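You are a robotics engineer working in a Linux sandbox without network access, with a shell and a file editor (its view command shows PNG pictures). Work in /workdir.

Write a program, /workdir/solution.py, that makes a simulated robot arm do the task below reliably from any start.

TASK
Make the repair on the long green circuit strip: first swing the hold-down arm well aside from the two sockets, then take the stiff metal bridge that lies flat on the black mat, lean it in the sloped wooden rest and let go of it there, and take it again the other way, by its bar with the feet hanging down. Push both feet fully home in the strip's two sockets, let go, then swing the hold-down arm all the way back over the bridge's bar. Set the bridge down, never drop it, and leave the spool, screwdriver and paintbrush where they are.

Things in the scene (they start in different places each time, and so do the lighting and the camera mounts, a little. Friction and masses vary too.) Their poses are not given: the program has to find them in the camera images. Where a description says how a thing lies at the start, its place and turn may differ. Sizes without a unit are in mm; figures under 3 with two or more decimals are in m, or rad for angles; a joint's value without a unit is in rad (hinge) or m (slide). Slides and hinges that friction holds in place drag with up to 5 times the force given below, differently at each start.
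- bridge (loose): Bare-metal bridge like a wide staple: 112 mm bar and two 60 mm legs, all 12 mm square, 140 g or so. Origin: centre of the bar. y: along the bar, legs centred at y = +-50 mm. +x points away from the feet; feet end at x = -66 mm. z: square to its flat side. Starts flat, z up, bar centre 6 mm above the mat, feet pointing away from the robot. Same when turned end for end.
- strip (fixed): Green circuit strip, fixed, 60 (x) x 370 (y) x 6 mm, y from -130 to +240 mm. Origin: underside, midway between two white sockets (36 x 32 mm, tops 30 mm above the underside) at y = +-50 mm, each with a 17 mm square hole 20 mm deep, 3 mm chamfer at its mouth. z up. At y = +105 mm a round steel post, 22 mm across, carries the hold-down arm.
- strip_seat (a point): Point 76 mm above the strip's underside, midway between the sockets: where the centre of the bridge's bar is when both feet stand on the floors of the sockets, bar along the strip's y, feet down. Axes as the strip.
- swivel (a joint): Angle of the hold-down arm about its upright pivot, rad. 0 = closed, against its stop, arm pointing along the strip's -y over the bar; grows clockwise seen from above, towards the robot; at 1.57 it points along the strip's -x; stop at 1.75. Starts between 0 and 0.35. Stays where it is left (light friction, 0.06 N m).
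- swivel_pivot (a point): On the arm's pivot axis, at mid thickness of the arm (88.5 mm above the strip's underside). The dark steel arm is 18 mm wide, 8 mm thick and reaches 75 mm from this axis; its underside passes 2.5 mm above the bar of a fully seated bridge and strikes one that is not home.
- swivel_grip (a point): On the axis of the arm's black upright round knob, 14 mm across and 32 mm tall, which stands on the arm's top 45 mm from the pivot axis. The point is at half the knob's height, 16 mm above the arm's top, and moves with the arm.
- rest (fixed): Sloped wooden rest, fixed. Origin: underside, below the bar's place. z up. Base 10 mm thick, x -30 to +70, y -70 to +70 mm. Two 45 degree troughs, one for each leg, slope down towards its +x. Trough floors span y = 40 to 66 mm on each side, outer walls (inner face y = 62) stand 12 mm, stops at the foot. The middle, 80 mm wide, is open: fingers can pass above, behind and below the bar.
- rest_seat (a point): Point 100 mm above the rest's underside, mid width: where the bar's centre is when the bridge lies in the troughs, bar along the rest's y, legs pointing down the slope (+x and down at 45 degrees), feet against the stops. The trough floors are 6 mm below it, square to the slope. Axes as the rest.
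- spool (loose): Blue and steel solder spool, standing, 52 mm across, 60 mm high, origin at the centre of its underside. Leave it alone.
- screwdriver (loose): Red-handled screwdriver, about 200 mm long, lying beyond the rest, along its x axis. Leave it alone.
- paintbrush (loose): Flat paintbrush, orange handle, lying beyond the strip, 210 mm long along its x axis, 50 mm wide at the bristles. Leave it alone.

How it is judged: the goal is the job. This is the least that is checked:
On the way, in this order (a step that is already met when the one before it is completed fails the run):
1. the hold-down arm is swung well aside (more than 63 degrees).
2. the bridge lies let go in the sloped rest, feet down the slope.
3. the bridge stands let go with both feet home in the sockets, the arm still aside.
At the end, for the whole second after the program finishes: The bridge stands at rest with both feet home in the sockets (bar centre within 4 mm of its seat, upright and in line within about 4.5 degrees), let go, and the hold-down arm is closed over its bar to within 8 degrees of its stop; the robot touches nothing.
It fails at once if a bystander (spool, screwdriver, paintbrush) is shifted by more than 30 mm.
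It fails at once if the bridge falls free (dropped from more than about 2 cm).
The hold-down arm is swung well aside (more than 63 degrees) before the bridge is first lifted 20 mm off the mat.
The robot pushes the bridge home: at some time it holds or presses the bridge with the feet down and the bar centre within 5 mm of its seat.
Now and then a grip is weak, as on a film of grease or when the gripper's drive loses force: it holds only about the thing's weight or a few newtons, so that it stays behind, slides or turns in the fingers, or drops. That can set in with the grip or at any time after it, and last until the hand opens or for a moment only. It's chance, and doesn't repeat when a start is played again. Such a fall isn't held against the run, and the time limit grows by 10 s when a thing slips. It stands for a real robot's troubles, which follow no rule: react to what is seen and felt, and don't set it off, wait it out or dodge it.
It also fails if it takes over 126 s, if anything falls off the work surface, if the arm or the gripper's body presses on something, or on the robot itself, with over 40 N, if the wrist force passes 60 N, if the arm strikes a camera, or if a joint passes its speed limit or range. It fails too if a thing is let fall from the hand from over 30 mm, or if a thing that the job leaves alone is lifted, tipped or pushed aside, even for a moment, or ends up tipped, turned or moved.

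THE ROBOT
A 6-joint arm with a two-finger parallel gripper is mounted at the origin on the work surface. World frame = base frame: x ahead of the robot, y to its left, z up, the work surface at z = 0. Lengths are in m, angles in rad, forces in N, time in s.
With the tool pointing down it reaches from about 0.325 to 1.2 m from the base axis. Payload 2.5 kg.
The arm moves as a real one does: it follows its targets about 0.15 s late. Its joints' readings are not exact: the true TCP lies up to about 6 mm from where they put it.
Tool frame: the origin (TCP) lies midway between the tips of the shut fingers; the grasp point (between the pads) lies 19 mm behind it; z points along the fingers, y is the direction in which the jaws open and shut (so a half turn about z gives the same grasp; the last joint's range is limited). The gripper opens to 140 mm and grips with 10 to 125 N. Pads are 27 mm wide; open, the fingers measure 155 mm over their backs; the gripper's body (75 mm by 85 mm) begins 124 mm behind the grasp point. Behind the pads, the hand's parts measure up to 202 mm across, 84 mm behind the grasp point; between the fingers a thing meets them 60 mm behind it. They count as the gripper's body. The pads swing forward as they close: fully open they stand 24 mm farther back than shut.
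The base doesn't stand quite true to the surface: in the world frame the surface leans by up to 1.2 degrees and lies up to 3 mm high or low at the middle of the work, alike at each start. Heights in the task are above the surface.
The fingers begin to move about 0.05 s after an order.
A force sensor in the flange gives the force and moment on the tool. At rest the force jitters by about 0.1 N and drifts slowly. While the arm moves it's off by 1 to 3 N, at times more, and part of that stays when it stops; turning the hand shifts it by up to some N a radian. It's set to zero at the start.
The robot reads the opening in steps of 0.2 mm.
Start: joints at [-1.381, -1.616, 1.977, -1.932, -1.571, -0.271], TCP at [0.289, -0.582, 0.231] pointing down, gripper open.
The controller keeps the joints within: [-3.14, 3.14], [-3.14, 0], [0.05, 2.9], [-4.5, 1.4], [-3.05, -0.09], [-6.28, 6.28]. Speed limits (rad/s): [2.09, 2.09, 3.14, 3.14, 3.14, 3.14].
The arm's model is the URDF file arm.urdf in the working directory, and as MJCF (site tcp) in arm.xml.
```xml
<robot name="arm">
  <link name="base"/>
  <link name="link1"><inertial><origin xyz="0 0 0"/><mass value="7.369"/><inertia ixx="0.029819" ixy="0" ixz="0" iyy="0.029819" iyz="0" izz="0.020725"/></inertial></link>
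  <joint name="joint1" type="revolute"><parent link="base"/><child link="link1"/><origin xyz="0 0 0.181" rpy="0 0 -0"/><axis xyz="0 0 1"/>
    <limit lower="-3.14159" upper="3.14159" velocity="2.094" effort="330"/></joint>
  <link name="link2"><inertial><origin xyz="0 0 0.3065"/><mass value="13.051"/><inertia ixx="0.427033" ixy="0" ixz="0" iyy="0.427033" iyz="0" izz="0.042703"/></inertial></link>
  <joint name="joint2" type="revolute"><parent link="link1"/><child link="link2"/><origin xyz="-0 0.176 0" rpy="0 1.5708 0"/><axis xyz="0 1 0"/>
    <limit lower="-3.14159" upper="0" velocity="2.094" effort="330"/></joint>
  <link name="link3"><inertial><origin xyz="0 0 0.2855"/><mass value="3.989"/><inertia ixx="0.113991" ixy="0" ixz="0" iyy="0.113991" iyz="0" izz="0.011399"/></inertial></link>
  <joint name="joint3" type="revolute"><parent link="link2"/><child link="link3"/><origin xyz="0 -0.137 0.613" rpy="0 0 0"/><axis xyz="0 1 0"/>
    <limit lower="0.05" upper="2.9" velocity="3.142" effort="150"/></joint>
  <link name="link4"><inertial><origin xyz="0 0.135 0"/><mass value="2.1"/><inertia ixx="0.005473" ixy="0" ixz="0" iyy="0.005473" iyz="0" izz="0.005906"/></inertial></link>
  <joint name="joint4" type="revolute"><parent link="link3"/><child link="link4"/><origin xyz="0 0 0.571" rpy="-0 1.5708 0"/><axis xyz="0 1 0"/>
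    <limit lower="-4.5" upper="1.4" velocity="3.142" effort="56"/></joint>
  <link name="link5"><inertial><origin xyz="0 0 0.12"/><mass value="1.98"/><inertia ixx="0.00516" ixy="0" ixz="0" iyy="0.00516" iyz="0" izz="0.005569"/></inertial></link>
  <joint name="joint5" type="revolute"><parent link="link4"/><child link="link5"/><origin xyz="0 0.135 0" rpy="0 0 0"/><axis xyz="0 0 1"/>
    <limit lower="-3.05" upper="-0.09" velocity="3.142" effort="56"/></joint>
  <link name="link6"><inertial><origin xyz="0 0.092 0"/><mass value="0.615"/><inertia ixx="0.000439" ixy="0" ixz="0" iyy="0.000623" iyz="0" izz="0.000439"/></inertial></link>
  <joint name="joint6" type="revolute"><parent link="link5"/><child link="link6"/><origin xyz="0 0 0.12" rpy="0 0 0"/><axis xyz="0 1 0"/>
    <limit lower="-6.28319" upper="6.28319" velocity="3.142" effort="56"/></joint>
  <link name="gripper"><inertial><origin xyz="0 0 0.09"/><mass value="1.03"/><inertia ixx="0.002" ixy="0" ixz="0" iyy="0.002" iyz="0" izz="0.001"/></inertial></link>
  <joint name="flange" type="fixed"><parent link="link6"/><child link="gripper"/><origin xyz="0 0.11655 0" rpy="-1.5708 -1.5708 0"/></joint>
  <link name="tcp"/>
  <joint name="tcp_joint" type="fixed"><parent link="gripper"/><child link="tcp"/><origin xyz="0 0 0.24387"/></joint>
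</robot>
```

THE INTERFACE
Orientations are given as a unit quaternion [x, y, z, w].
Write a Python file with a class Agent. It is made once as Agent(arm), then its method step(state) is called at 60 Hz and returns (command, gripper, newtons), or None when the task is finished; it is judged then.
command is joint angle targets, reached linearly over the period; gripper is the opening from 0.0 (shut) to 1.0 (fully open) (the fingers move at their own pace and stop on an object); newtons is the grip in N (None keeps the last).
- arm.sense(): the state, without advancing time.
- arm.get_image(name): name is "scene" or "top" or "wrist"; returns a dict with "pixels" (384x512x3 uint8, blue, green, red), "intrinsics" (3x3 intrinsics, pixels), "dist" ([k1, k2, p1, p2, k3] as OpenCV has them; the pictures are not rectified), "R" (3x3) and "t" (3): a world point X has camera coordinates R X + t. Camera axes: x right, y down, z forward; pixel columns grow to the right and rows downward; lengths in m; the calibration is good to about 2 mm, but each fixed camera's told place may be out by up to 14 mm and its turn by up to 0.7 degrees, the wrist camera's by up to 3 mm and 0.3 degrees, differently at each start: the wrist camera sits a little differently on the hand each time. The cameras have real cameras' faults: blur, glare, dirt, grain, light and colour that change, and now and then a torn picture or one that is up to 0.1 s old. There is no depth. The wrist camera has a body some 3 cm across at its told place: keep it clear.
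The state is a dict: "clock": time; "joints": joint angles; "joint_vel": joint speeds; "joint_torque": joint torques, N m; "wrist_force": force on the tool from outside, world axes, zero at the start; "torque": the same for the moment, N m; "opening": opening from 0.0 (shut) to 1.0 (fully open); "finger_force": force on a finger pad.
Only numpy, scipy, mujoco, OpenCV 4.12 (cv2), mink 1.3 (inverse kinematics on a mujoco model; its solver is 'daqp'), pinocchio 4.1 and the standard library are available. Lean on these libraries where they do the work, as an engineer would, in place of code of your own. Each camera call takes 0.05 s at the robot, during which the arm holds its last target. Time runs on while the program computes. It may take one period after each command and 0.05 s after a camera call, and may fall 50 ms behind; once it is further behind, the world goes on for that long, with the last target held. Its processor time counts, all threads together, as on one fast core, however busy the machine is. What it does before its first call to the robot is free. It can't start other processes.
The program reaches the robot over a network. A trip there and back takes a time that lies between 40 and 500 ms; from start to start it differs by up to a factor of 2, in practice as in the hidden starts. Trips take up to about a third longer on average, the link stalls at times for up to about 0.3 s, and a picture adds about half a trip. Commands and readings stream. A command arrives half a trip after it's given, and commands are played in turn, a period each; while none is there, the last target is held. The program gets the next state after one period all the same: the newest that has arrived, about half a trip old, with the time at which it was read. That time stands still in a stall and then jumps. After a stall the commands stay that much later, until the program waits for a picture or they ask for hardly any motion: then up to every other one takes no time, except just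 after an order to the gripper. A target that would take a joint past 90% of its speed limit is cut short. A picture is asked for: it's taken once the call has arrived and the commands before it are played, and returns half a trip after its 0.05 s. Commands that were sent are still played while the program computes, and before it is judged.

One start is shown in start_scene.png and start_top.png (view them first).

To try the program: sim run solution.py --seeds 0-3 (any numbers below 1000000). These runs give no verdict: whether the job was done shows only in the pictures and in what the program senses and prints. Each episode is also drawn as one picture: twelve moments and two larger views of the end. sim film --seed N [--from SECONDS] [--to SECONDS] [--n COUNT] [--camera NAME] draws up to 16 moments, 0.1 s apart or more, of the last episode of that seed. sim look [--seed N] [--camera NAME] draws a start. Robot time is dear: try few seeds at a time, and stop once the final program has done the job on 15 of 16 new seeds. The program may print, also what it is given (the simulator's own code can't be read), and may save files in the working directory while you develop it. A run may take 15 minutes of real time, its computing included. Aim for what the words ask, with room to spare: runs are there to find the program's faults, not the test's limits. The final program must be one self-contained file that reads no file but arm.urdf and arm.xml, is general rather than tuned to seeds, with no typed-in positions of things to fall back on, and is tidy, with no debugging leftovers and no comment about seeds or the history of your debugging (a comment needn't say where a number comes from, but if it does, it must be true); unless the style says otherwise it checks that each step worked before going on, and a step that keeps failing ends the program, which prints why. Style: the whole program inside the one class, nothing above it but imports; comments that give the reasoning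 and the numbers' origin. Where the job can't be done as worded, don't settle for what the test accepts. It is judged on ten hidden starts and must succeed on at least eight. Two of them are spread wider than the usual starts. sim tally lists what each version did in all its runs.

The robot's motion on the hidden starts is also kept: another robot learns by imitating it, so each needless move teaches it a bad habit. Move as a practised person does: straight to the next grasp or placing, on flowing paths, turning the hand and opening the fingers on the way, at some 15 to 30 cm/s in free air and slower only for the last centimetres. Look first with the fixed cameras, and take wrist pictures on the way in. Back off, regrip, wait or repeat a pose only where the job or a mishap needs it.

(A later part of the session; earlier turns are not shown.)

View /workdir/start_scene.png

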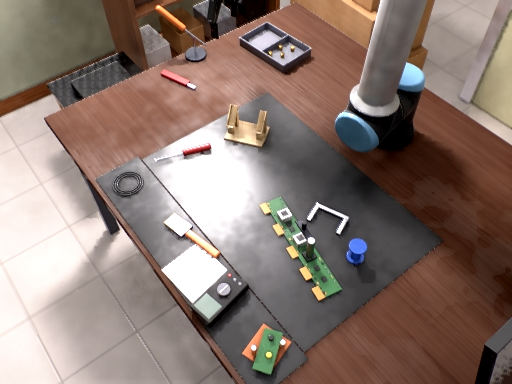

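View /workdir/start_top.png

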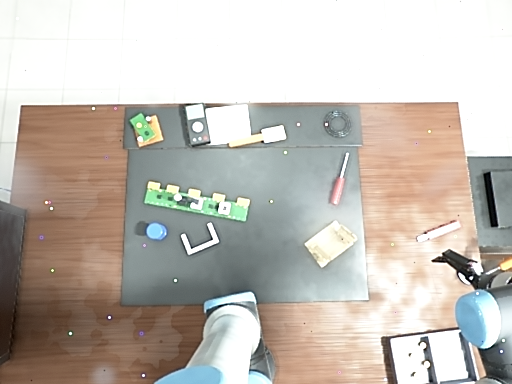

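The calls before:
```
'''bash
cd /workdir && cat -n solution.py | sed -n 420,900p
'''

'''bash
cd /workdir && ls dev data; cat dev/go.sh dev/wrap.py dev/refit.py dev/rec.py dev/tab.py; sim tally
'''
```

```text
   420	    def wait(self, seconds):
   421	        for _ in range(round(seconds * self.RATE)):
   422	            yield self.command()
   423	
   424	    def force(self):
   425	        return np.median(self.felt[-3:], axis=0)
   426	
   427	    def move(self, legs, gap=None, limit=20):
   428	        """Follows the legs, changing the opening on the way; stops for a knock or a lost bridge."""
   429	        path = self.trajectory(legs)
   430	        gaps = np.linspace(self.gap, self.gap if gap is None else gap, len(path))
   431	        for k, (self.q, self.gap) in enumerate(zip(path, gaps)):
   432	            yield self.command()
   433	            # Turning the hand shifts the sensor and letting go unloads it, so a knock is a force that differs
   434	            # both from the last half second's and from the one felt in free air at the last picture.
   435	            # Readings still arriving from before the fingers opened say nothing about this move.
   436	            knock = min(np.linalg.norm(self.force() - usual) for usual in (np.median(self.felt, 0), self.zero))
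   437	            if knock > limit and (self.gap == 0 or self.opening() > 0.03):
   438	                yield from self.ease_off()
   439	                raise self.Mishap("the hand ran into something")
   440	            if self.held is not None and self.opening() < self.BAR / 2:
   441	                for ahead in np.cumsum(np.linspace(1, 0, 16)):
   442	                    self.q = np.array([np.interp(k + ahead, range(len(path)), joint) for joint in path.T])
   443	                    yield self.command()
   444	                self.lost()
   445	
   446	    def lost(self):
   447	        self.at["bridge"], self.held = self.tcp(self.state["joints"]) @ self.held, None
   448	        raise self.Mishap("the bridge slipped out of the fingers")
   449	
   450	    def ease_off(self):
   451	        """Takes back the commands that have run ahead of the arm."""
   452	        for self.q in np.linspace(self.q, self.state["joints"], 7)[1:]:
   453	            yield self.command()
   454	
   455	    def press(self, distance, newtons, lead):
   456	        """Lowers the bridge until it bears with the force; returns how far that was, or None if it never did.
   457	
   458	        Contact through the grip is up to 13 N per mm in the sockets and 24 in the rest, and news of it takes
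   459	        half a second, longer in a stall; so the target is never more than `lead` ahead of the reported place."""
   460	        start, first = self.tcp(), self.q
   461	        last = self.trajectory([(self.raised(start, -distance), self.NEAR)])[-1]
   462	        asked = 0.0
   463	        for _ in range(6 * self.RATE):
   464	            gone = (start - self.tcp(self.state["joints"]))[2, 3]
   465	            if self.opening() < self.BAR / 2:
   466	                self.lost()
   467	            if (self.force() - self.zero)[2] > newtons:
   468	                yield from self.ease_off()
   469	                return gone
   470	            if gone > distance - 0.0005:
   471	                break
   472	            asked = np.clip(gone + lead, asked, min(asked + 0.008 / self.RATE, distance))
   473	            self.q = first + (last - first) * asked / distance
   474	            yield self.command()
   475	        return None
   476	
   477	    def travel(self, goal, gap=None, leave=0.0):
   478	        """Goes to the goal by the lowest way that passes everything by 12 mm, or else by the clearest.
   479	        `leave` is how far the hand must first rise if it is down among things."""
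   480	        start = self.tcp()
   481	        leave *= start[2, 3] < 0.15
   482	        heights, best = (0, 0.025, 0.05, 0.08, 0.12), (-1, None)
   483	        for up, down in sorted(itertools.product(heights, heights), key=sum):
   484	            corners = [self.raised(start, leave + up), self.raised(goal, down), goal]
   485	            room = 0.012
   486	            for A, B in zip([self.raised(start, leave)] + corners, corners):
   487	                for T in self.between(A, B, 0.015):
   488	                    if room > best[0]:
   489	                        room = min(room, self.clearance(T, max(self.gap, gap or 0)))
   490	            if room > best[0] + 0.001:
   491	                best = (room, corners)
   492	            if room >= 0.012:
   493	                break
   494	        yield from self.move(list(zip(best[1], (0.15, self.FAST, 0.2))), gap)
   495	
   496	    # ---------------------------------------------------------------- model of the scene
   497	
   498	    def build_scene(self):
   499	        """Boxes and cylinders, in mm. Sizes are the task's, but for the post's height, the strip's amber tabs
   500	        and the rest's uprights and trough ends, read from wrist pictures, and the hand's linkage, which is a
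   501	        Robotiq 2F-140's. Parts that are not `drawn` only hide others and take up room."""
   502	        spec = mujoco.MjSpec()
   503	
   504	        def box(body, x, y, z, frame=np.eye(4), drawn=True, name=""):
   505	            low, high = np.sort([x, y, z]).T / 1000
   506	            body.add_geom(type=mujoco.mjtGeom.mjGEOM_BOX, size=(high - low) / 2, group=int(not drawn), name=name,
   507	                          pos=(frame @ np.r_[(high + low) / 2, 1])[:3], density=4200,
   508	                          quat=Rotation.from_matrix(frame[:3, :3]).as_quat(scalar_first=True))
   509	
   510	        def cylinder(body, y, z, radius):
   511	            body.add_geom(type=mujoco.mjtGeom.mjGEOM_CYLINDER, size=np.array([radius, np.ptp(z) / 2, 0]) / 1000,
   512	                          pos=np.array([0, y, np.mean(z)]) / 1000)
   513	
   514	        strip, swivel, rest, spool, hand, bridge = (spec.worldbody.add_body(name=name, mocap=name != "bridge")
   515	                                                    for name in self.BODIES)
   516	        bridge.add_freejoint()
   517	        mat = self.on_surface(0, 0)
   518	        spec.worldbody.add_geom(type=mujoco.mjtGeom.mjGEOM_PLANE, size=[0, 0, 1], pos=mat[:3, 3], name="mat",
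   519	                                quat=Rotation.from_matrix(mat[:3, :3]).as_quat(scalar_first=True))
   520	        box(strip, (-30, 30), (-130, 240), (0, 6), name="board")
   521	        cylinder(strip, 105, (6, 97), 11)
   522	        for y in (-110, -26, 55, 137, 220):
   523	            box(strip, (25, 47), (y - 20, y + 20), (0, 12), drawn=False)
   524	        box(swivel, (-9, 9), (-75, 0), (-4, 4))
   525	        cylinder(swivel, -45, (4, 36), 7)
   526	        box(rest, (-30, 70), (-70, 70), (0, 10))
   527	        box(bridge, (-6, 6), (-56, 56), (-6, 6))
   528	        cylinder(spool, 0, (0, 60), 26)
   529	        box(hand, (-38, 38), (-43, 43), (-244, -178), drawn=False)
   530	        box(hand, (-12, 12), (-43, 43), (-178, -143), drawn=False)
   531	        slope = self.pose((0, 0, 0.1), "y", np.pi / 4)
   532	        for s in (1, -1):
   533	            box(strip, (-18, 18), (34 * s, 66 * s), (6, 30))
   534	            box(bridge, (-66, -6), (44 * s, 56 * s), (-6, 6))
   535	            box(rest, (-8, 71), (40 * s, 66 * s), (-12, -6), slope)
   536	            box(rest, (-8, 71), (62 * s, 66 * s), (-6, 6), slope)
   537	            box(rest, (66, 71), (40 * s, 62 * s), (-6, 4), slope)
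   538	            box(rest, (-14, 2), (44 * s, 64 * s), (10, 82))
   539	            box(rest, (28, 44), (44 * s, 64 * s), (10, 42))
   540	            # Each finger rides on a parallelogram of 100 mm links; all three hinges turn by the same angle.
   541	            outer = hand.add_body(pos=[0, 0.0306 * s, -0.1783])
   542	            inner = hand.add_body(pos=[0, 0.0127 * s, -0.1718])
   543	            finger = outer.add_body(pos=[0, 0, 0.1])
   544	            for link, sign in ((outer, -s), (inner, -s), (finger, s)):
   545	                link.add_joint(axis=[sign, 0, 0])
   546	            box(outer, (-15, 15), (-7, 7), (0, 90), self.pose((0, 0.0264 * s, 0.0176), "x", 0.31 * s), drawn=False)
   547	            box(inner, (-19, 19), (-7, 7), (0, 107), drawn=False)
   548	            box(finger, (-14, 14), (-20 * s, 6 * s), (-6, 14), drawn=False)
   549	            box(finger, (-13.5, 13.5), (-25.2 * s, -18.7 * s), (13.3, 78.3))
   550	        self.model = model = spec.compile()
   551	        self.data = mujoco.MjData(model)
   552	        self.owner = np.array([model.body(b).name for b in model.body_rootid[model.geom_bodyid]])
   553	        self.stuff = np.array([model.geom(g).name or self.owner[g] for g in range(model.ngeom)])
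   554	        self.drawn = (model.geom_group == 0) & (self.owner != "world")
   555	        self.edges = {g: self.geom_edges(g) for g in np.flatnonzero(self.drawn)}
   556	        model.geom_contype[:] = self.owner == "bridge"
   557	        model.geom_conaffinity[:] = (self.owner != "bridge") & (self.owner != "hand")
   558	
   559	    def geom_edges(self, g):
   560	        """Points 2 mm apart on a box's edges or a cylinder's top rim, and the edge's direction at each."""
   561	        size = self.model.geom_size[g]
   562	        if self.model.geom_type[g] == mujoco.mjtGeom.mjGEOM_CYLINDER:
   563	            a = np.arange(0, 2 * np.pi, 0.002 / size[0])
   564	            return (np.c_[size[0] * np.cos(a), size[0] * np.sin(a), size[1] + 0 * a],
   565	                    np.c_[-np.sin(a), np.cos(a), 0 * a])
   566	        points, tangents = [], []
   567	        for k, corner in itertools.product(range(3), itertools.product((1.0, -1.0), repeat=2)):
   568	            n = round(size[k] / 0.001)
   569	            p = np.tile(np.insert(corner, k, 0), (n, 1))
   570	            p[:, k] = (2 * np.arange(n) + 1) / n - 1
   571	            points.append(p * size)
   572	            tangents.append(np.tile(np.eye(3)[k], (n, 1)))
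   573	        return np.vstack(points), np.vstack(tangents)
   574	
   575	    def scene(self, hand):
   576	        poses = dict(self.at, hand=hand)
   577	        if "strip" in poses:
   578	            poses["swivel"] = self.swivel(self.angle)
   579	        if self.held is not None:
   580	            poses["bridge"] = hand @ self.held
   581	        return poses
   582	
   583	    def arrange(self, poses, gap=0.0):
   584	        """Puts the model's bodies at the poses; those not named go far out of the way."""
   585	        data, away = self.data, self.pose((10, 0, 10))
   586	        places = [*zip(data.mocap_pos, data.mocap_quat), (data.qpos[-7:-4], data.qpos[-4:])]
   587	        for name, (position, turn) in zip(self.BODIES, places):
   588	            T = poses.get(name, away)
   589	            position[:] = T[:3, 3]
   590	            mujoco.mju_mat2Quat(turn, T[:3, :3].ravel())
   591	        data.qpos[:-7] = np.arcsin((gap / 2 - 0.0054) / 0.1)
   592	        mujoco.mj_kinematics(self.model, data)
   593	
   594	    def clearance(self, hand, gap, ignore=""):
   595	        """Least distance, up to 20 mm, from the hand and what it holds to the other things."""
   596	        self.arrange(self.scene(hand), gap if self.held is None else self.BAR)
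   597	        moving = (self.owner == "hand") | ((self.owner == "bridge") & (self.held is not None))
   598	        others = ~moving & (self.owner != "world") & (self.owner != ignore)
   599	        centre, radius = self.data.geom_xpos, self.model.geom_rbound
   600	        apart = np.linalg.norm(centre[:, None] - centre, axis=2) - radius[:, None] - radius
   601	        pairs = np.argwhere((apart < 0.02) & moving[:, None] & others)
   602	        return min([0.02] + [mujoco.mj_geomDistance(self.model, self.data, a, b, 0.02, None) for a, b in pairs])
   603	
   604	    def landings(self, start):
   605	        """Ways in which the bridge could have come to rest against other things: it is dropped in the model
   606	        from where it was lost, with random nudges."""
   607	        rng, poses = np.random.default_rng(0), []
   608	        for _ in range(150):
   609	            nudged = self.pose(rng.normal(0, 0.008, 3) + (0, 0, 0.015)) @ start
   610	            self.arrange({**self.at, "swivel": self.swivel(self.angle),
   611	                          "bridge": nudged @ self.pose(axes="xyz", angles=rng.normal(0, 0.2, 3))})
   612	            self.data.qvel[:] = 0
   613	            self.data.qvel[-6:] = rng.normal(0, (0.15, 0.15, 0.05, 2, 2, 2))
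   614	            mujoco.mj_step(self.model, self.data, 400)
   615	            T = self.pose(self.data.qpos[-7:-4])
   616	            T[:3, :3] = self.data.body("bridge").xmat.reshape(3, 3)
   617	            if not self.lies_flat(T):
   618	                poses.append(T)
   619	        return poses
   620	
   621	    # ---------------------------------------------------------------- pictures
   622	
   623	    def picture(self, camera):
   624	        """An undistorted picture without hot pixels, brightened so that its brightest parts are about 1."""
   625	        shot = self.arm.get_image(camera)
   626	        self.state = self.arm.sense()
   627	        median = cv2.medianBlur(shot["pixels"], 3)
   628	        clean = np.where(cv2.absdiff(shot["pixels"], median) > 90, median, shot["pixels"])
   629	        colour = cv2.undistort(clean.astype(np.float32), shot["intrinsics"], shot["dist"])
   630	        white = max(float(np.percentile(median[::4, ::4], 99)), 10)
   631	        T = np.eye(4)
   632	        T[:3, :3], T[:3, 3] = shot["R"].T, -shot["R"].T @ shot["t"]
   633	        return SimpleNamespace(colour=(colour / white + 0.03) ** 0.75, K=shot["intrinsics"], T=T,
   634	                               hand=self.tcp(self.state["joints"]), gap=self.opening())
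   635	
   636	    def calibrate_wrist(self):
   637	        """The wrist camera's told mount is up to 3 mm out; where it sees the two pads says how."""
   638	        view = self.picture("wrist")
   639	        self.find_edges(view)
   640	        pads = self.fit(view, "hand", view.hand, 0.005, 0, (2, 2, 2, 3, 3, 3))
   641	        hand = pads.pose if pads.share > 0.25 else view.hand
   642	        self.told_mount = np.linalg.inv(view.hand) @ view.T
   643	        self.mount = self.pose((0, 0, -self.DEPTH_BIAS)) @ np.linalg.inv(hand) @ view.T
   644	
   645	    def look(self):
   646	        yield from self.wait(0.2)  # the arm is 0.15 s late and the picture may be 0.1 s old
   647	        view = self.picture("wrist")
   648	        if self.held is not None and view.gap < self.BAR / 2:
   649	            self.lost()
   650	        view.hand = view.T @ np.linalg.inv(self.told_mount)
   651	        view.T = view.hand @ self.mount
   652	        self.zero = np.array(self.state["wrist_force"])
   653	        self.find_edges(view)
   654	        return view
   655	
   656	    def sight(self, name, reach, turn, sigma):
   657	        """Refines a thing's pose from a wrist picture; another is taken if that one was spoilt."""
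   658	        for _ in range(3):
   659	            view = yield from self.look()
< truncated lines 241-267 >
...elf.swivel(angle)
   687	            _, uv, normals = self.trace(view, T, self.outline(view, "swivel", T))
   688	            scores.append(self.agreement(view, uv, normals)[0] * len(uv) if len(uv) else 0)
   689	        return angles[np.argmax(np.convolve(scores, (1, 2, 1), "same"))]
   690	
   691	    @staticmethod
   692	    def project(view, points):
   693	        c = (points - view.T[:3, 3]) @ view.T[:3, :3] @ view.K.T
   694	        return c[..., :2] / np.maximum(c[..., 2:], 1e-3)
   695	
   696	    # ---------------------------------------------------------------- coarse search, by colour and silhouette
   697	
   698	    @staticmethod
   699	    def likeness(plan, name):
   700	        """How much each cell stands out from its surroundings in the thing's own colour, 0 to 1."""
   701	        blue, green, red = cv2.split(plan)
   702	
   703	        def above(channel, cells, full):
   704	            bump = cv2.morphologyEx(channel, cv2.MORPH_TOPHAT, np.ones((cells, cells), np.uint8))
   705	            return np.clip((bump - np.median(bump)) / full, 0, 1)
   706	
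   707	        if name == "strip":
   708	            return above(green - np.maximum(red, blue), 25, 0.12)
   709	        if name == "spool":
   710	            return above(blue - red, 25, 0.25)
   711	        if name == "rest":         # yellow, or merely bright where it is overexposed
   712	            return (above(np.minimum(red, green) - blue, 55, 0.1) + above(green, 55, 0.3)) / 2
   713	        return above(np.minimum(blue, red), 7, 0.2)
   714	
   715	    def stencil(self, view, name, T):
   716	        """A filter and its anchor: the mean over the thing's silhouette less the mean over a ring round it."""
   717	        self.arrange({name: T})
   718	        half, eye = 70, view.T[:3, 3]
   719	        mask = np.zeros((2 * half + 1,) * 2, np.uint8)
   720	        signs = np.array(list(itertools.product((1, -1), repeat=3)))
   721	        for g in np.flatnonzero((self.owner == name) & self.drawn):
   722	            corners = self.model.geom_aabb[g, 3:] * signs @ self.data.geom_xmat[g].reshape(3, 3).T
   723	            ray = corners + self.data.geom_xpos[g] - eye
   724	            flat = (eye + ray * (T[2, 3] - eye[2]) / ray[:, 2:] - T[:3, 3])[:, 1::-1] / self.CELL + half
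   725	            cv2.fillConvexPoly(mask, cv2.convexHull(np.round(flat * 16).astype(np.int32)), 1, shift=4)
   726	        ring = cv2.dilate(mask, np.ones((7, 7), np.uint8)) - mask
   727	        x, y, w, h = cv2.boundingRect(ring)
   728	        return (mask / mask.sum() - ring / ring.sum())[y:y + h, x:x + w].astype(np.float32), (half - x, half - y)
   729	
   730	    def search(self, views, name, near, yaws, slack=2, least=0.2):
   731	        """The best place and turn over the whole work area, and each camera's own idea of the place;
   732	        the cameras may differ by `slack` cells either way."""
   733	        x, y = np.mgrid[0.2:1.0:self.CELL, -0.6:0.6:self.CELL]
   734	        grid = np.dstack([x, y, near[2] + 0 * x])
   735	        scores = []
   736	        for view in views:
   737	            plan = cv2.remap(cv2.GaussianBlur(view.colour, (0, 0), 0.6), self.project(view, grid).astype(np.float32),
   738	                             None, cv2.INTER_LINEAR, borderMode=cv2.BORDER_REPLICATE)
   739	            like = self.likeness(plan, name)
   740	            stencils = (self.stencil(view, name, self.pose(near, "z", yaw)) for yaw in yaws)
   741	            scores.append([cv2.filter2D(like, -1, k, anchor=a, borderType=cv2.BORDER_CONSTANT) for k, a in stencils])
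   742	        spread = np.ones((2 * slack + 1,) * 2, np.uint8)
   743	        total = sum(np.array([cv2.dilate(s, spread) for s in per_yaw]) for per_yaw in scores) / len(views)
   744	        if total.max() < least:    # true finds score 0.3 to 0.9
   745	            raise self.Mishap(f"the fixed cameras do not show the {name}")
   746	        k, i, j = np.unravel_index(total.argmax(), total.shape)
   747	        window = np.s_[max(i - slack, 0):i + slack + 1, max(j - slack, 0):j + slack + 1]
   748	        spots = [grid[window].reshape(-1, 3)[per_yaw[k][window].argmax()] for per_yaw in scores]
   749	        return self.pose(np.mean(spots, axis=0), "z", yaws[k]), spots
   750	
   751	    # ---------------------------------------------------------------- fine fit, by edges
   752	
   753	    def find_edges(self, view):
   754	        """Adds the picture's colour edges to the view: their places to a fraction of a pixel, the way to the
   755	        brighter side and the change of colour that way, and weights that level off for strong edges."""
   756	        smooth = cv2.GaussianBlur(view.colour, (0, 0), 0.8)
   757	        gx, gy = (cv2.Sobel(smooth, cv2.CV_32F, *d, scale=1 / 8) for d in ((1, 0), (0, 1)))
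   758	        xx, yy, xy = (np.einsum("ijk,ijk->ij", a, b) for a, b in ((gx, gx), (gy, gy), (gx, gy)))
   759	        strength = np.sqrt((xx + yy + np.hypot(xx - yy, 2 * xy)) / 2)
   760	        noise = max(np.median(strength[::3, ::3]), 0.004)
   761	        v, u = np.nonzero(strength > 2.5 * noise)
   762	        angle, mid = np.arctan2(2 * xy[v, u], (xx - yy)[v, u]) / 2, strength[v, u]
   763	        n = np.c_[np.cos(angle), np.sin(angle)]
   764	        fore, back = (map_coordinates(strength, [v + s * n[:, 1], u + s * n[:, 0]], order=1, mode="nearest")
   765	                      for s in (1, -1))
   766	        ridge = (mid > fore) & (mid >= back)
   767	        v, u, n, mid, fore, back = (a[ridge] for a in (v, u, n, mid, fore, back))
   768	        view.spot = np.c_[u, v] + n * ((fore - back) / (2 * (2 * mid - fore - back) + 1e-9))[:, None]
   769	        change = gx[v, u] * n[:, :1] + gy[v, u] * n[:, 1:]
   770	        sign = np.where(change.sum(1, keepdims=True) < 0, -1, 1)
   771	        view.uphill, view.change = n * sign, change * sign
   772	        view.weight = mid ** 2 / (mid ** 2 + (3 * noise + 0.04) ** 2)
   773	        self.map_edges(view)
   774	
   775	    @staticmethod
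   776	    def map_edges(view):
   777	        """Blurred maps of the edges' weights for eight directions, for quick scans."""
   778	        view.maps = np.zeros((8,) + view.colour.shape[:2], np.float32)
   779	        u, v = np.round(view.spot).astype(int).clip(0, np.array(view.colour.shape[1::-1]) - 1).T
   780	        for k, layer in enumerate(view.maps):
   781	            layer[v, u] = view.weight * (view.uphill @ [np.cos(k * np.pi / 8), np.sin(k * np.pi / 8)]) ** 16
   782	            layer[:] = cv2.GaussianBlur(cv2.dilate(layer, np.ones((3, 3))), (0, 0), 1.0)
   783	
   784	    def outline(self, view, name, T):
   785	        """The edge points of a thing at T that the view should show, with their directions, in the thing's
   786	        frame, and which of them are on its rim, against other stuff. A ray is cast just to either side of
   787	        each point: the edge shows if neither is blocked and they end on different faces."""
   788	        self.arrange({**self.scene(view.hand), name: T}, view.gap)
   789	        geoms = np.flatnonzero((self.owner == name) & self.drawn)
   790	        frames = [(self.edges[g], self.data.geom_xmat[g].reshape(3, 3), self.data.geom_xpos[g]) for g in geoms]
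   791	        source = np.repeat(geoms, [len(self.edges[g][0]) for g in geoms])
   792	        points = np.vstack([edge[0] @ R.T + p for edge, R, p in frames])
   793	        tangents = np.vstack([edge[1] @ R.T for edge, R, _ in frames])
   794	        eye = view.T[:3, 3].copy()
   795	        ray = points - eye
   796	        distance = np.linalg.norm(ray, axis=1)
   797	        side = np.cross(ray, tangents)
   798	        across = np.linalg.norm(side, axis=1)
   799	        side *= 0.0003 / (across[:, None] + 1e-9)
   800	        rays = np.vstack([ray + side, ray - side])
   801	        rays /= np.linalg.norm(rays, axis=1, keepdims=True)
   802	        hit, normal = np.zeros((len(rays), 1), np.int32), np.zeros_like(rays)
   803	        length = np.array([mujoco.mj_ray(self.model, self.data, eye, r, None, True, 0, h, n)
   804	                           for r, h, n in zip(rays, hit, normal)])
   805	        hit, normal = hit.reshape(2, -1), normal.reshape(2, -1, 3)
   806	        stuff = np.where(hit < 0, "mat", self.stuff[hit])
   807	        beyond = np.where(hit < 0, 9, length.reshape(2, -1)) - distance
   808	        unblocked = ((hit == source) | (beyond > -0.002)).all(0) & (beyond.max(0) > -0.002)
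   809	        distinct = (np.ptp(beyond, axis=0) > 0.003) | ((normal[0] * normal[1]).sum(1) < 0.8)
   810	        uv = self.project(view, points)
   811	        inside = (uv > 3).all(1) & (uv < np.array(view.colour.shape[1::-1]) - 4).all(1)
   812	        seen = (hit == source).any(0) & unblocked & distinct & inside & (across > 0.3 * distance)
   813	        tangents[hit[0] == source] *= -1                       # so that the traced normals point outwards
   814	        tint = np.array([self.TINT.get(name, (0, 0, 0)) for name in self.stuff])[source]
   815	        return SimpleNamespace(points=(points[seen] - T[:3, 3]) @ T[:3, :3], tangents=tangents[seen] @ T[:3, :3],
   816	                               rim=(stuff[0] != stuff[1])[seen], tint=tint[seen])
   817	
   818	    def trace(self, view, T, outline, part=slice(None)):
   819	        """An outline's points in the world and in the picture, and its normals in the picture."""
   820	        world = outline.points[part] @ T[:3, :3].T + T[:3, 3]
   821	        uv = self.project(view, world)
   822	        along = self.project(view, world + 1e-4 * outline.tangents[part] @ T[:3, :3].T) - uv
   823	        return world, uv, along[:, ::-1] * (-1, 1) / np.linalg.norm(along, axis=1, keepdims=True)
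   824	
   825	    @staticmethod
   826	    def agreement(view, uv, normals, shifts=np.zeros((1, 2), int)):
   827	        """For each shift of a traced outline, the mean strength of like-directed edges under it."""
   828	        k = np.round(np.arctan2(normals[:, 1], normals[:, 0]) * 8 / np.pi).astype(int) % 8
   829	        u, v = np.round(uv).astype(int).T
   830	        _, rows, columns = view.maps.shape
   831	        return view.maps[k, (v + shifts[:, 1:]).clip(0, rows - 1), (u + shifts[:, :1]).clip(0, columns - 1)].mean(1)
   832	
   833	    def scan(self, view, T, outline, reach, turn, depths=(0,), stride=2):
   834	        """Tries every shift within `reach`, turn about the vertical within `turn` and change of distance
   835	        from the camera; returns the best pose and its agreement. Coarse strides use only the rim."""
   836	        part = np.flatnonzero(outline.rim | (stride == 1))
   837	        eye, few = view.T[:3, 3], part[::1 + len(part) // 200]
   838	        middle = T[:3, :3] @ outline.points[few].mean(0) + T[:3, 3]
   839	        r = int(reach * view.K[0, 0] / np.linalg.norm(middle - eye) / stride + 1)
   840	        shifts = np.mgrid[-r:r + 1, -r:r + 1].reshape(2, -1).T * stride
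   841	        found = []
   842	        for yaw, depth in itertools.product(np.linspace(-turn, turn, 1 + 2 * int(np.ceil(turn / 0.04))), depths):
   843	            centre = middle + (middle - eye) * depth / np.linalg.norm(middle - eye)
   844	            trial = self.pose(centre, "z", yaw) @ self.pose(-middle) @ T
   845	            score = self.agreement(view, *self.trace(view, trial, outline, few)[1:], shifts)
   846	            found.append((score.max(), shifts[score.argmax()], centre, trial))
   847	        score, shift, centre, T = max(found, key=lambda f: f[0])
   848	        ray = view.T[:3, :3] @ np.linalg.solve(view.K, np.r_[self.project(view, centre) + shift, 1])
   849	        return self.pose(eye + ray * (centre - eye)[2] / ray[2] - centre) @ T, score
   850	
   851	    def forget_edges(self, view):
   852	        """Drops the edges that the rest and the strip account for, lest they pass for the bridge's."""
   853	        known = [self.trace(view, self.at[name], self.outline(view, name, self.at[name]))[1:]
   854	                 for name in ("rest", "strip")]
   855	        tree = cKDTree(np.vstack([self.keyed(*traced) for traced in known]))
   856	        view.weight[tree.query(self.keyed(view.spot, view.uphill))[0] < 3] = 0
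   857	        self.map_edges(view)
   858	
   859	    def recognise(self, view, guesses, reach, turn, sigma, axes=np.eye(3)):
   860	        """Fits the bridge from the six most promising of many guesses; returns the best supported fit."""
   861	        ranked = []
   862	        for T in guesses:
   863	            outline = self.outline(view, "bridge", T)
   864	            if outline.rim.sum() >= 40:
   865	                T, score = self.scan(view, T, outline, reach, turn, stride=3)
   866	                ranked.append(((score - 0.15) * outline.rim.sum(), T))
   867	        ranked.sort(key=lambda guess: -guess[0])
   868	        return max((self.fit(view, "bridge", T, 0.004, 0, sigma, axes) for _, T in ranked[:6]),
   869	                   key=lambda fit: fit.evidence, default=self.UNSEEN)
   870	
   871	    @staticmethod
   872	    def keyed(uv, n):
   873	        """Place and doubled direction in one vector, so that nearness counts both."""
   874	        return np.c_[uv, 4 * (n[:, 0] ** 2 - n[:, 1] ** 2), 8 * n[:, 0] * n[:, 1]]
   875	
   876	    def fit(self, view, name, prior, reach, turn, sigma, axes=np.eye(3)):
   877	        """The thing's pose; the share of its rim that was found; and the evidence, the count of rim points found
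   878	        beyond the 30% that chance gives, by which unlike poses can be compared.
   879	
   880	        After a scan, each edge point of the picture is tied to the nearest like-directed one of the model,
   881	        and robust Gauss-Newton steps close the gaps. `sigma`, along `axes`, says how firmly the prior holds.
   882	        A seventh unknown, the bloom, is how far bright faces spread over dark ones; left out, it would pass
   883	        for nearness."""
   884	        sigma = np.array(sigma) / 1000
   885	        outline = self.outline(view, name, prior)
   886	        if outline.rim.sum() < 20:
   887	            return self.UNSEEN
   888	        T = self.scan(view, prior, outline, reach, turn)[0]
   889	        T = self.scan(view, T, outline, min(reach, 0.006), min(turn, 0.02), np.linspace(-2, 2, 5) * sigma[2], 1)[0]
   890	        frame = np.eye(7)
   891	        frame[:3, :3] = frame[3:6, 3:6] = axes
   892	        stiffness = frame / np.r_[sigma, 0.7] ** 2 @ frame.T
   893	        keys, bloom = self.keyed(view.spot, view.uphill), 0.0
   894	        for gates in ((4, 4, 3, 3), (2.5, 2, 2, 1.5, 1.5, 1.5)):
   895	            outline = self.outline(view, name, T)
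   896	            if outline.rim.sum() < 20:
   897	                return self.UNSEEN
   898	            uv = self.trace(view, T, outline)[1]
   899	            near = np.flatnonzero(np.isfinite(cKDTree(uv).query(view.spot, distance_upper_bound=8)[0]))
   900	            for gate in gates:
```

```text
data:
p1_001.pkl
p1_004.pkl
run_000.pkl
run_001.pkl
run_002.pkl
run_003.pkl
run_004.pkl
run_005.pkl
run_006.pkl
run_007.pkl
run_008.pkl
run_009.pkl
run_010.pkl
run_011.pkl
still_000.pkl
still_001.pkl
still_002.pkl
still_003.pkl
still_004.pkl
still_005.pkl
still_006.pkl
still_007.pkl
still_008.pkl
still_009.pkl
still_010.pkl
still_011.pkl
still_012.pkl
still_013.pkl
still_014.pkl
still_015.pkl
still_016.pkl
still_017.pkl
still_018.pkl
still_019.pkl
still_020.pkl
still_021.pkl
still_022.pkl
still_023.pkl

dev:
a1.py
a2.py
a3.py
a4.py
a5.py
a6.py
go.sh
logged.py
off.py
one.py
probe0.py
probe1.py
rec.py
refit.py
rep.py
run.sh
sum.sh
tab.py
touch.py
tr.py
vis.py
wrap.py
#!/bin/bash
cd /workdir; cat solution.py dev/wrap.py $2 > dev/logged.py; dev/run.sh dev/logged.py $1 run

import pickle as _pk, time as _tm, traceback as _tb
_Base = Agent
def _show(T): return np.array2string(np.r_[T[:3,3]*1e3,Rotation.from_matrix(T[:3,:3]).as_euler('xyz',degrees=True)],precision=1,suppress_small=True,floatmode='fixed')
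class _Arm:
    def __init__(s,arm,o): s.arm=arm; s.o=o
    def sense(s): return s.arm.sense()
    def get_image(s,c):
        im=s.arm.get_image(c); s.o.shots.append((c,im,s.arm.sense())); return im
class Agent(_Base):
    def __init__(s,arm):
        s.shots=[]; s.log=[]; s.fits=[]; s.marks=[]; s.name=f'r_{_tm.time_ns()}.pkl'; s.saved=0
        super().__init__(_Arm(arm,s))
    def say(s,*a): s.marks.append((len(s.log),s.state['clock'],' '.join(map(str,a))))
    def save(s):
        if not s.saved: s.f=open('/workdir/data/'+s.name,'wb',buffering=0); s.saved={k:0 for k in('shots','log','fits','marks')}
        new={k:getattr(s,k)[n:] for k,n in s.saved.items()}; s.f.write(_pk.dumps(new))
        for k in s.saved: s.saved[k]=len(getattr(s,k))
    def step(s,st):
        if not s.log: print('FILE',s.name)
        try: r=super().step(st)
        except Exception: print(_tb.format_exc()); r=None
        if r is not None: s.log.append((st,r))
        s.save()
        return r
    def fit(s,view,name,prior,*a,**k):
        r=super().fit(view,name,prior,*a,**k); T=prior if r.pose is None else r.pose; q=r.share
        s.fits.append(dict(shot=len(s.shots)-1,name=name,prior=prior.copy(),T=T.copy(),q=q,a=a,k=k,at=dict(s.at),held=s.held,angle=s.angle,cam=view.T.copy(),hand=view.hand.copy(),gap=view.gap))
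        s.say('  fit',name,f'{q:.2f} e{r.evidence:.0f}',_show(T),'d',_show(np.linalg.inv(prior)@T)); return r
    def read_angle(s,*a):
        r=super().read_angle(*a); s.say('  angle',np.round(r,3)); return r
def _wrap(n):
    f=getattr(_Base,n)
    def g(s,*a,**k):
        s.say(n)
        try: r=yield from f(s,*a,**k)
        except _Base.Mishap as e: s.say('  MISHAP in',n,e); raise
        if n=='press': s.say('  ->',n,r and round(r*1e3,1))
        return r
    g.__name__=n; setattr(Agent,n,g)
import inspect as _in
for _n,_f in list(vars(_Base).items()):
    if _in.isgeneratorfunction(_f) and _n not in('job','wait','look'): _wrap(_n)
import sys; sys.path.insert(0,'/workdir/dev')
from rep import *; import time
L=[]
for s in sys.argv[1:]:
    D=load(s)
    for f in D['fits'][:11]:
        v=view_of(D,f); t=time.process_time(); r=A.fit(v,f['name'],f['prior'],*f['a'],**f['k']); T,q=r.pose,r.share; t=time.process_time()-t
        if np.abs(show(np.linalg.inv(f['T'])@T)[:3]).max()>.7 or t>.08: print(s,f['name'],f"{f['q']:.2f}->{q:.2f}",show(T),'vs old',show(np.linalg.inv(f['T'])@T),f'{t:.2f}s')
        if f['name']!='hand':
            im=draw(v,[(f['name'],T)]); cv2.putText(im,f"{s} {f['name']} {q:.2f}",(5,20),0,.6,(0,255,255),2); L.append(im)
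cv2.imwrite('/workdir/a.png',sheet(L,4))
import sys; sys.path.insert(0,'/workdir/dev')
from rep import *; import time
D=load(8); L=[]; seen=set()
for f in D['fits']:
    if f['gap']>0.09 and f['name']=='bridge' and f['shot'] not in seen and len(seen)<4:
        seen.add(f['shot']); v=view_of(D,f); last=A.at.pop('bridge'); t=time.process_time()
        A.forget_edges(v)
        flat=A.search([v],'bridge',A.on_surface(*last[:2,3],.006)[:3,3],A.CIRCLE,least=0)[0]
        for n,g in (('flat',[flat]),('last',[last]),('lean',[A.at['rest']@A.LEANING]),('seat',[A.at['strip']@A.SEATED])):
            r=A.recognise(v,g,.008,.04,(6,6,3,40,40,60)); print(n,round(r.share,2),round(r.evidence),end=' | ')
            if n=='flat' and r.pose is not None: L.append(draw(v,[('bridge',r.pose)],1,(512,384)))
        r=A.recognise(v,A.landings(last),.04,.08,A.ASKEW); print('land',round(r.share,2),round(r.evidence),time.process_time()-t)
cv2.imwrite('a.png',sheet(L,2))
import sys; sys.path.insert(0,'/workdir/dev')
from rep import *
for s in sys.argv[1:]:
    D=load(s); out=f'{s:>4} '
    for f in D['fits']:
        d=show(np.linalg.inv(f['prior'])@f['T'])
        out+=f"{f['name'][0]}{f['q']:.2f}"+(f"({d[0]:.0f},{d[1]:.0f},{d[2]:.0f})" if f['name']=='bridge' else '')+' '
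    out+=' | '+' '.join(m.split()[-1] for i,c,m in D['marks'] if 'press ' in m or 'angle' in m)
    # weak-grip signs: finger force or gap changing while commanded shut
    t=np.array([l[0]['clock'] for l in D['log']]);g=np.array([l[1][1] for l in D['log']]);ff=np.array([l[0]['finger_force'] for l in D['log']]);N=np.array([l[1][2] for l in D['log']])
    shut=np.convolve(g==0,np.ones(45),'full')[:len(g)]>=45
    w=shut&(ff<.6*N)
    if w.any(): out+=f' WEAK {t[w][0]:.1f}-{t[w][-1]:.1f}'
    print(out)
version 1, dev/probe0.py: 2 runs, on seeds 0-1; peak wrist force 0 N, highest fall 0 mm, largest shift of a thing to be left alone 0 mm
version 2, dev/probe0.py: 24 runs, on seeds 0-23; peak wrist force 0 N, highest fall 0 mm, largest shift of a thing to be left alone 0 mm
version 3, dev/probe1.py: 2 runs, on seeds 1,4; peak wrist force 2 N, highest fall 0 mm, largest shift of a thing to be left alone 0 mm
version 4, dev/logged.py: 1 runs, on seeds 4; peak wrist force 26 N, highest fall 0 mm, largest shift of a thing to be left alone 0 mm
version 5, dev/logged.py: 1 runs, on seeds 4; peak wrist force 54 N, highest fall 0 mm, largest shift of a thing to be left alone 0 mm
version 6, dev/logged.py: 4 runs, on seeds 0-3; peak wrist force 62 N, highest fall 0 mm, largest shift of a thing to be left alone 0 mm
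version 7, dev/logged.py: 1 runs, on seeds 3; peak wrist force 61 N, highest fall 0 mm, largest shift of a thing to be left alone 0 mm
version 8, dev/logged.py: 8 runs, on seeds 0-7; peak wrist force 62 N, highest fall 0 mm, largest shift of a thing to be left alone 0 mm
version 9, dev/logged.py: 3 runs, on seeds 1-3; peak wrist force 47 N, highest fall 1 mm, largest shift of a thing to be left alone 0 mm
version 10, dev/logged.py: 4 runs, on seeds 0-3; peak wrist force 34 N, highest fall 0 mm, largest shift of a thing to be left alone 0 mm
version 11, dev/logged.py: 8 runs, on seeds 4-11; peak wrist force 42 N, highest fall 45 mm, largest shift of a thing to be left alone 0 mm
The program as it stands hasn't run.
```

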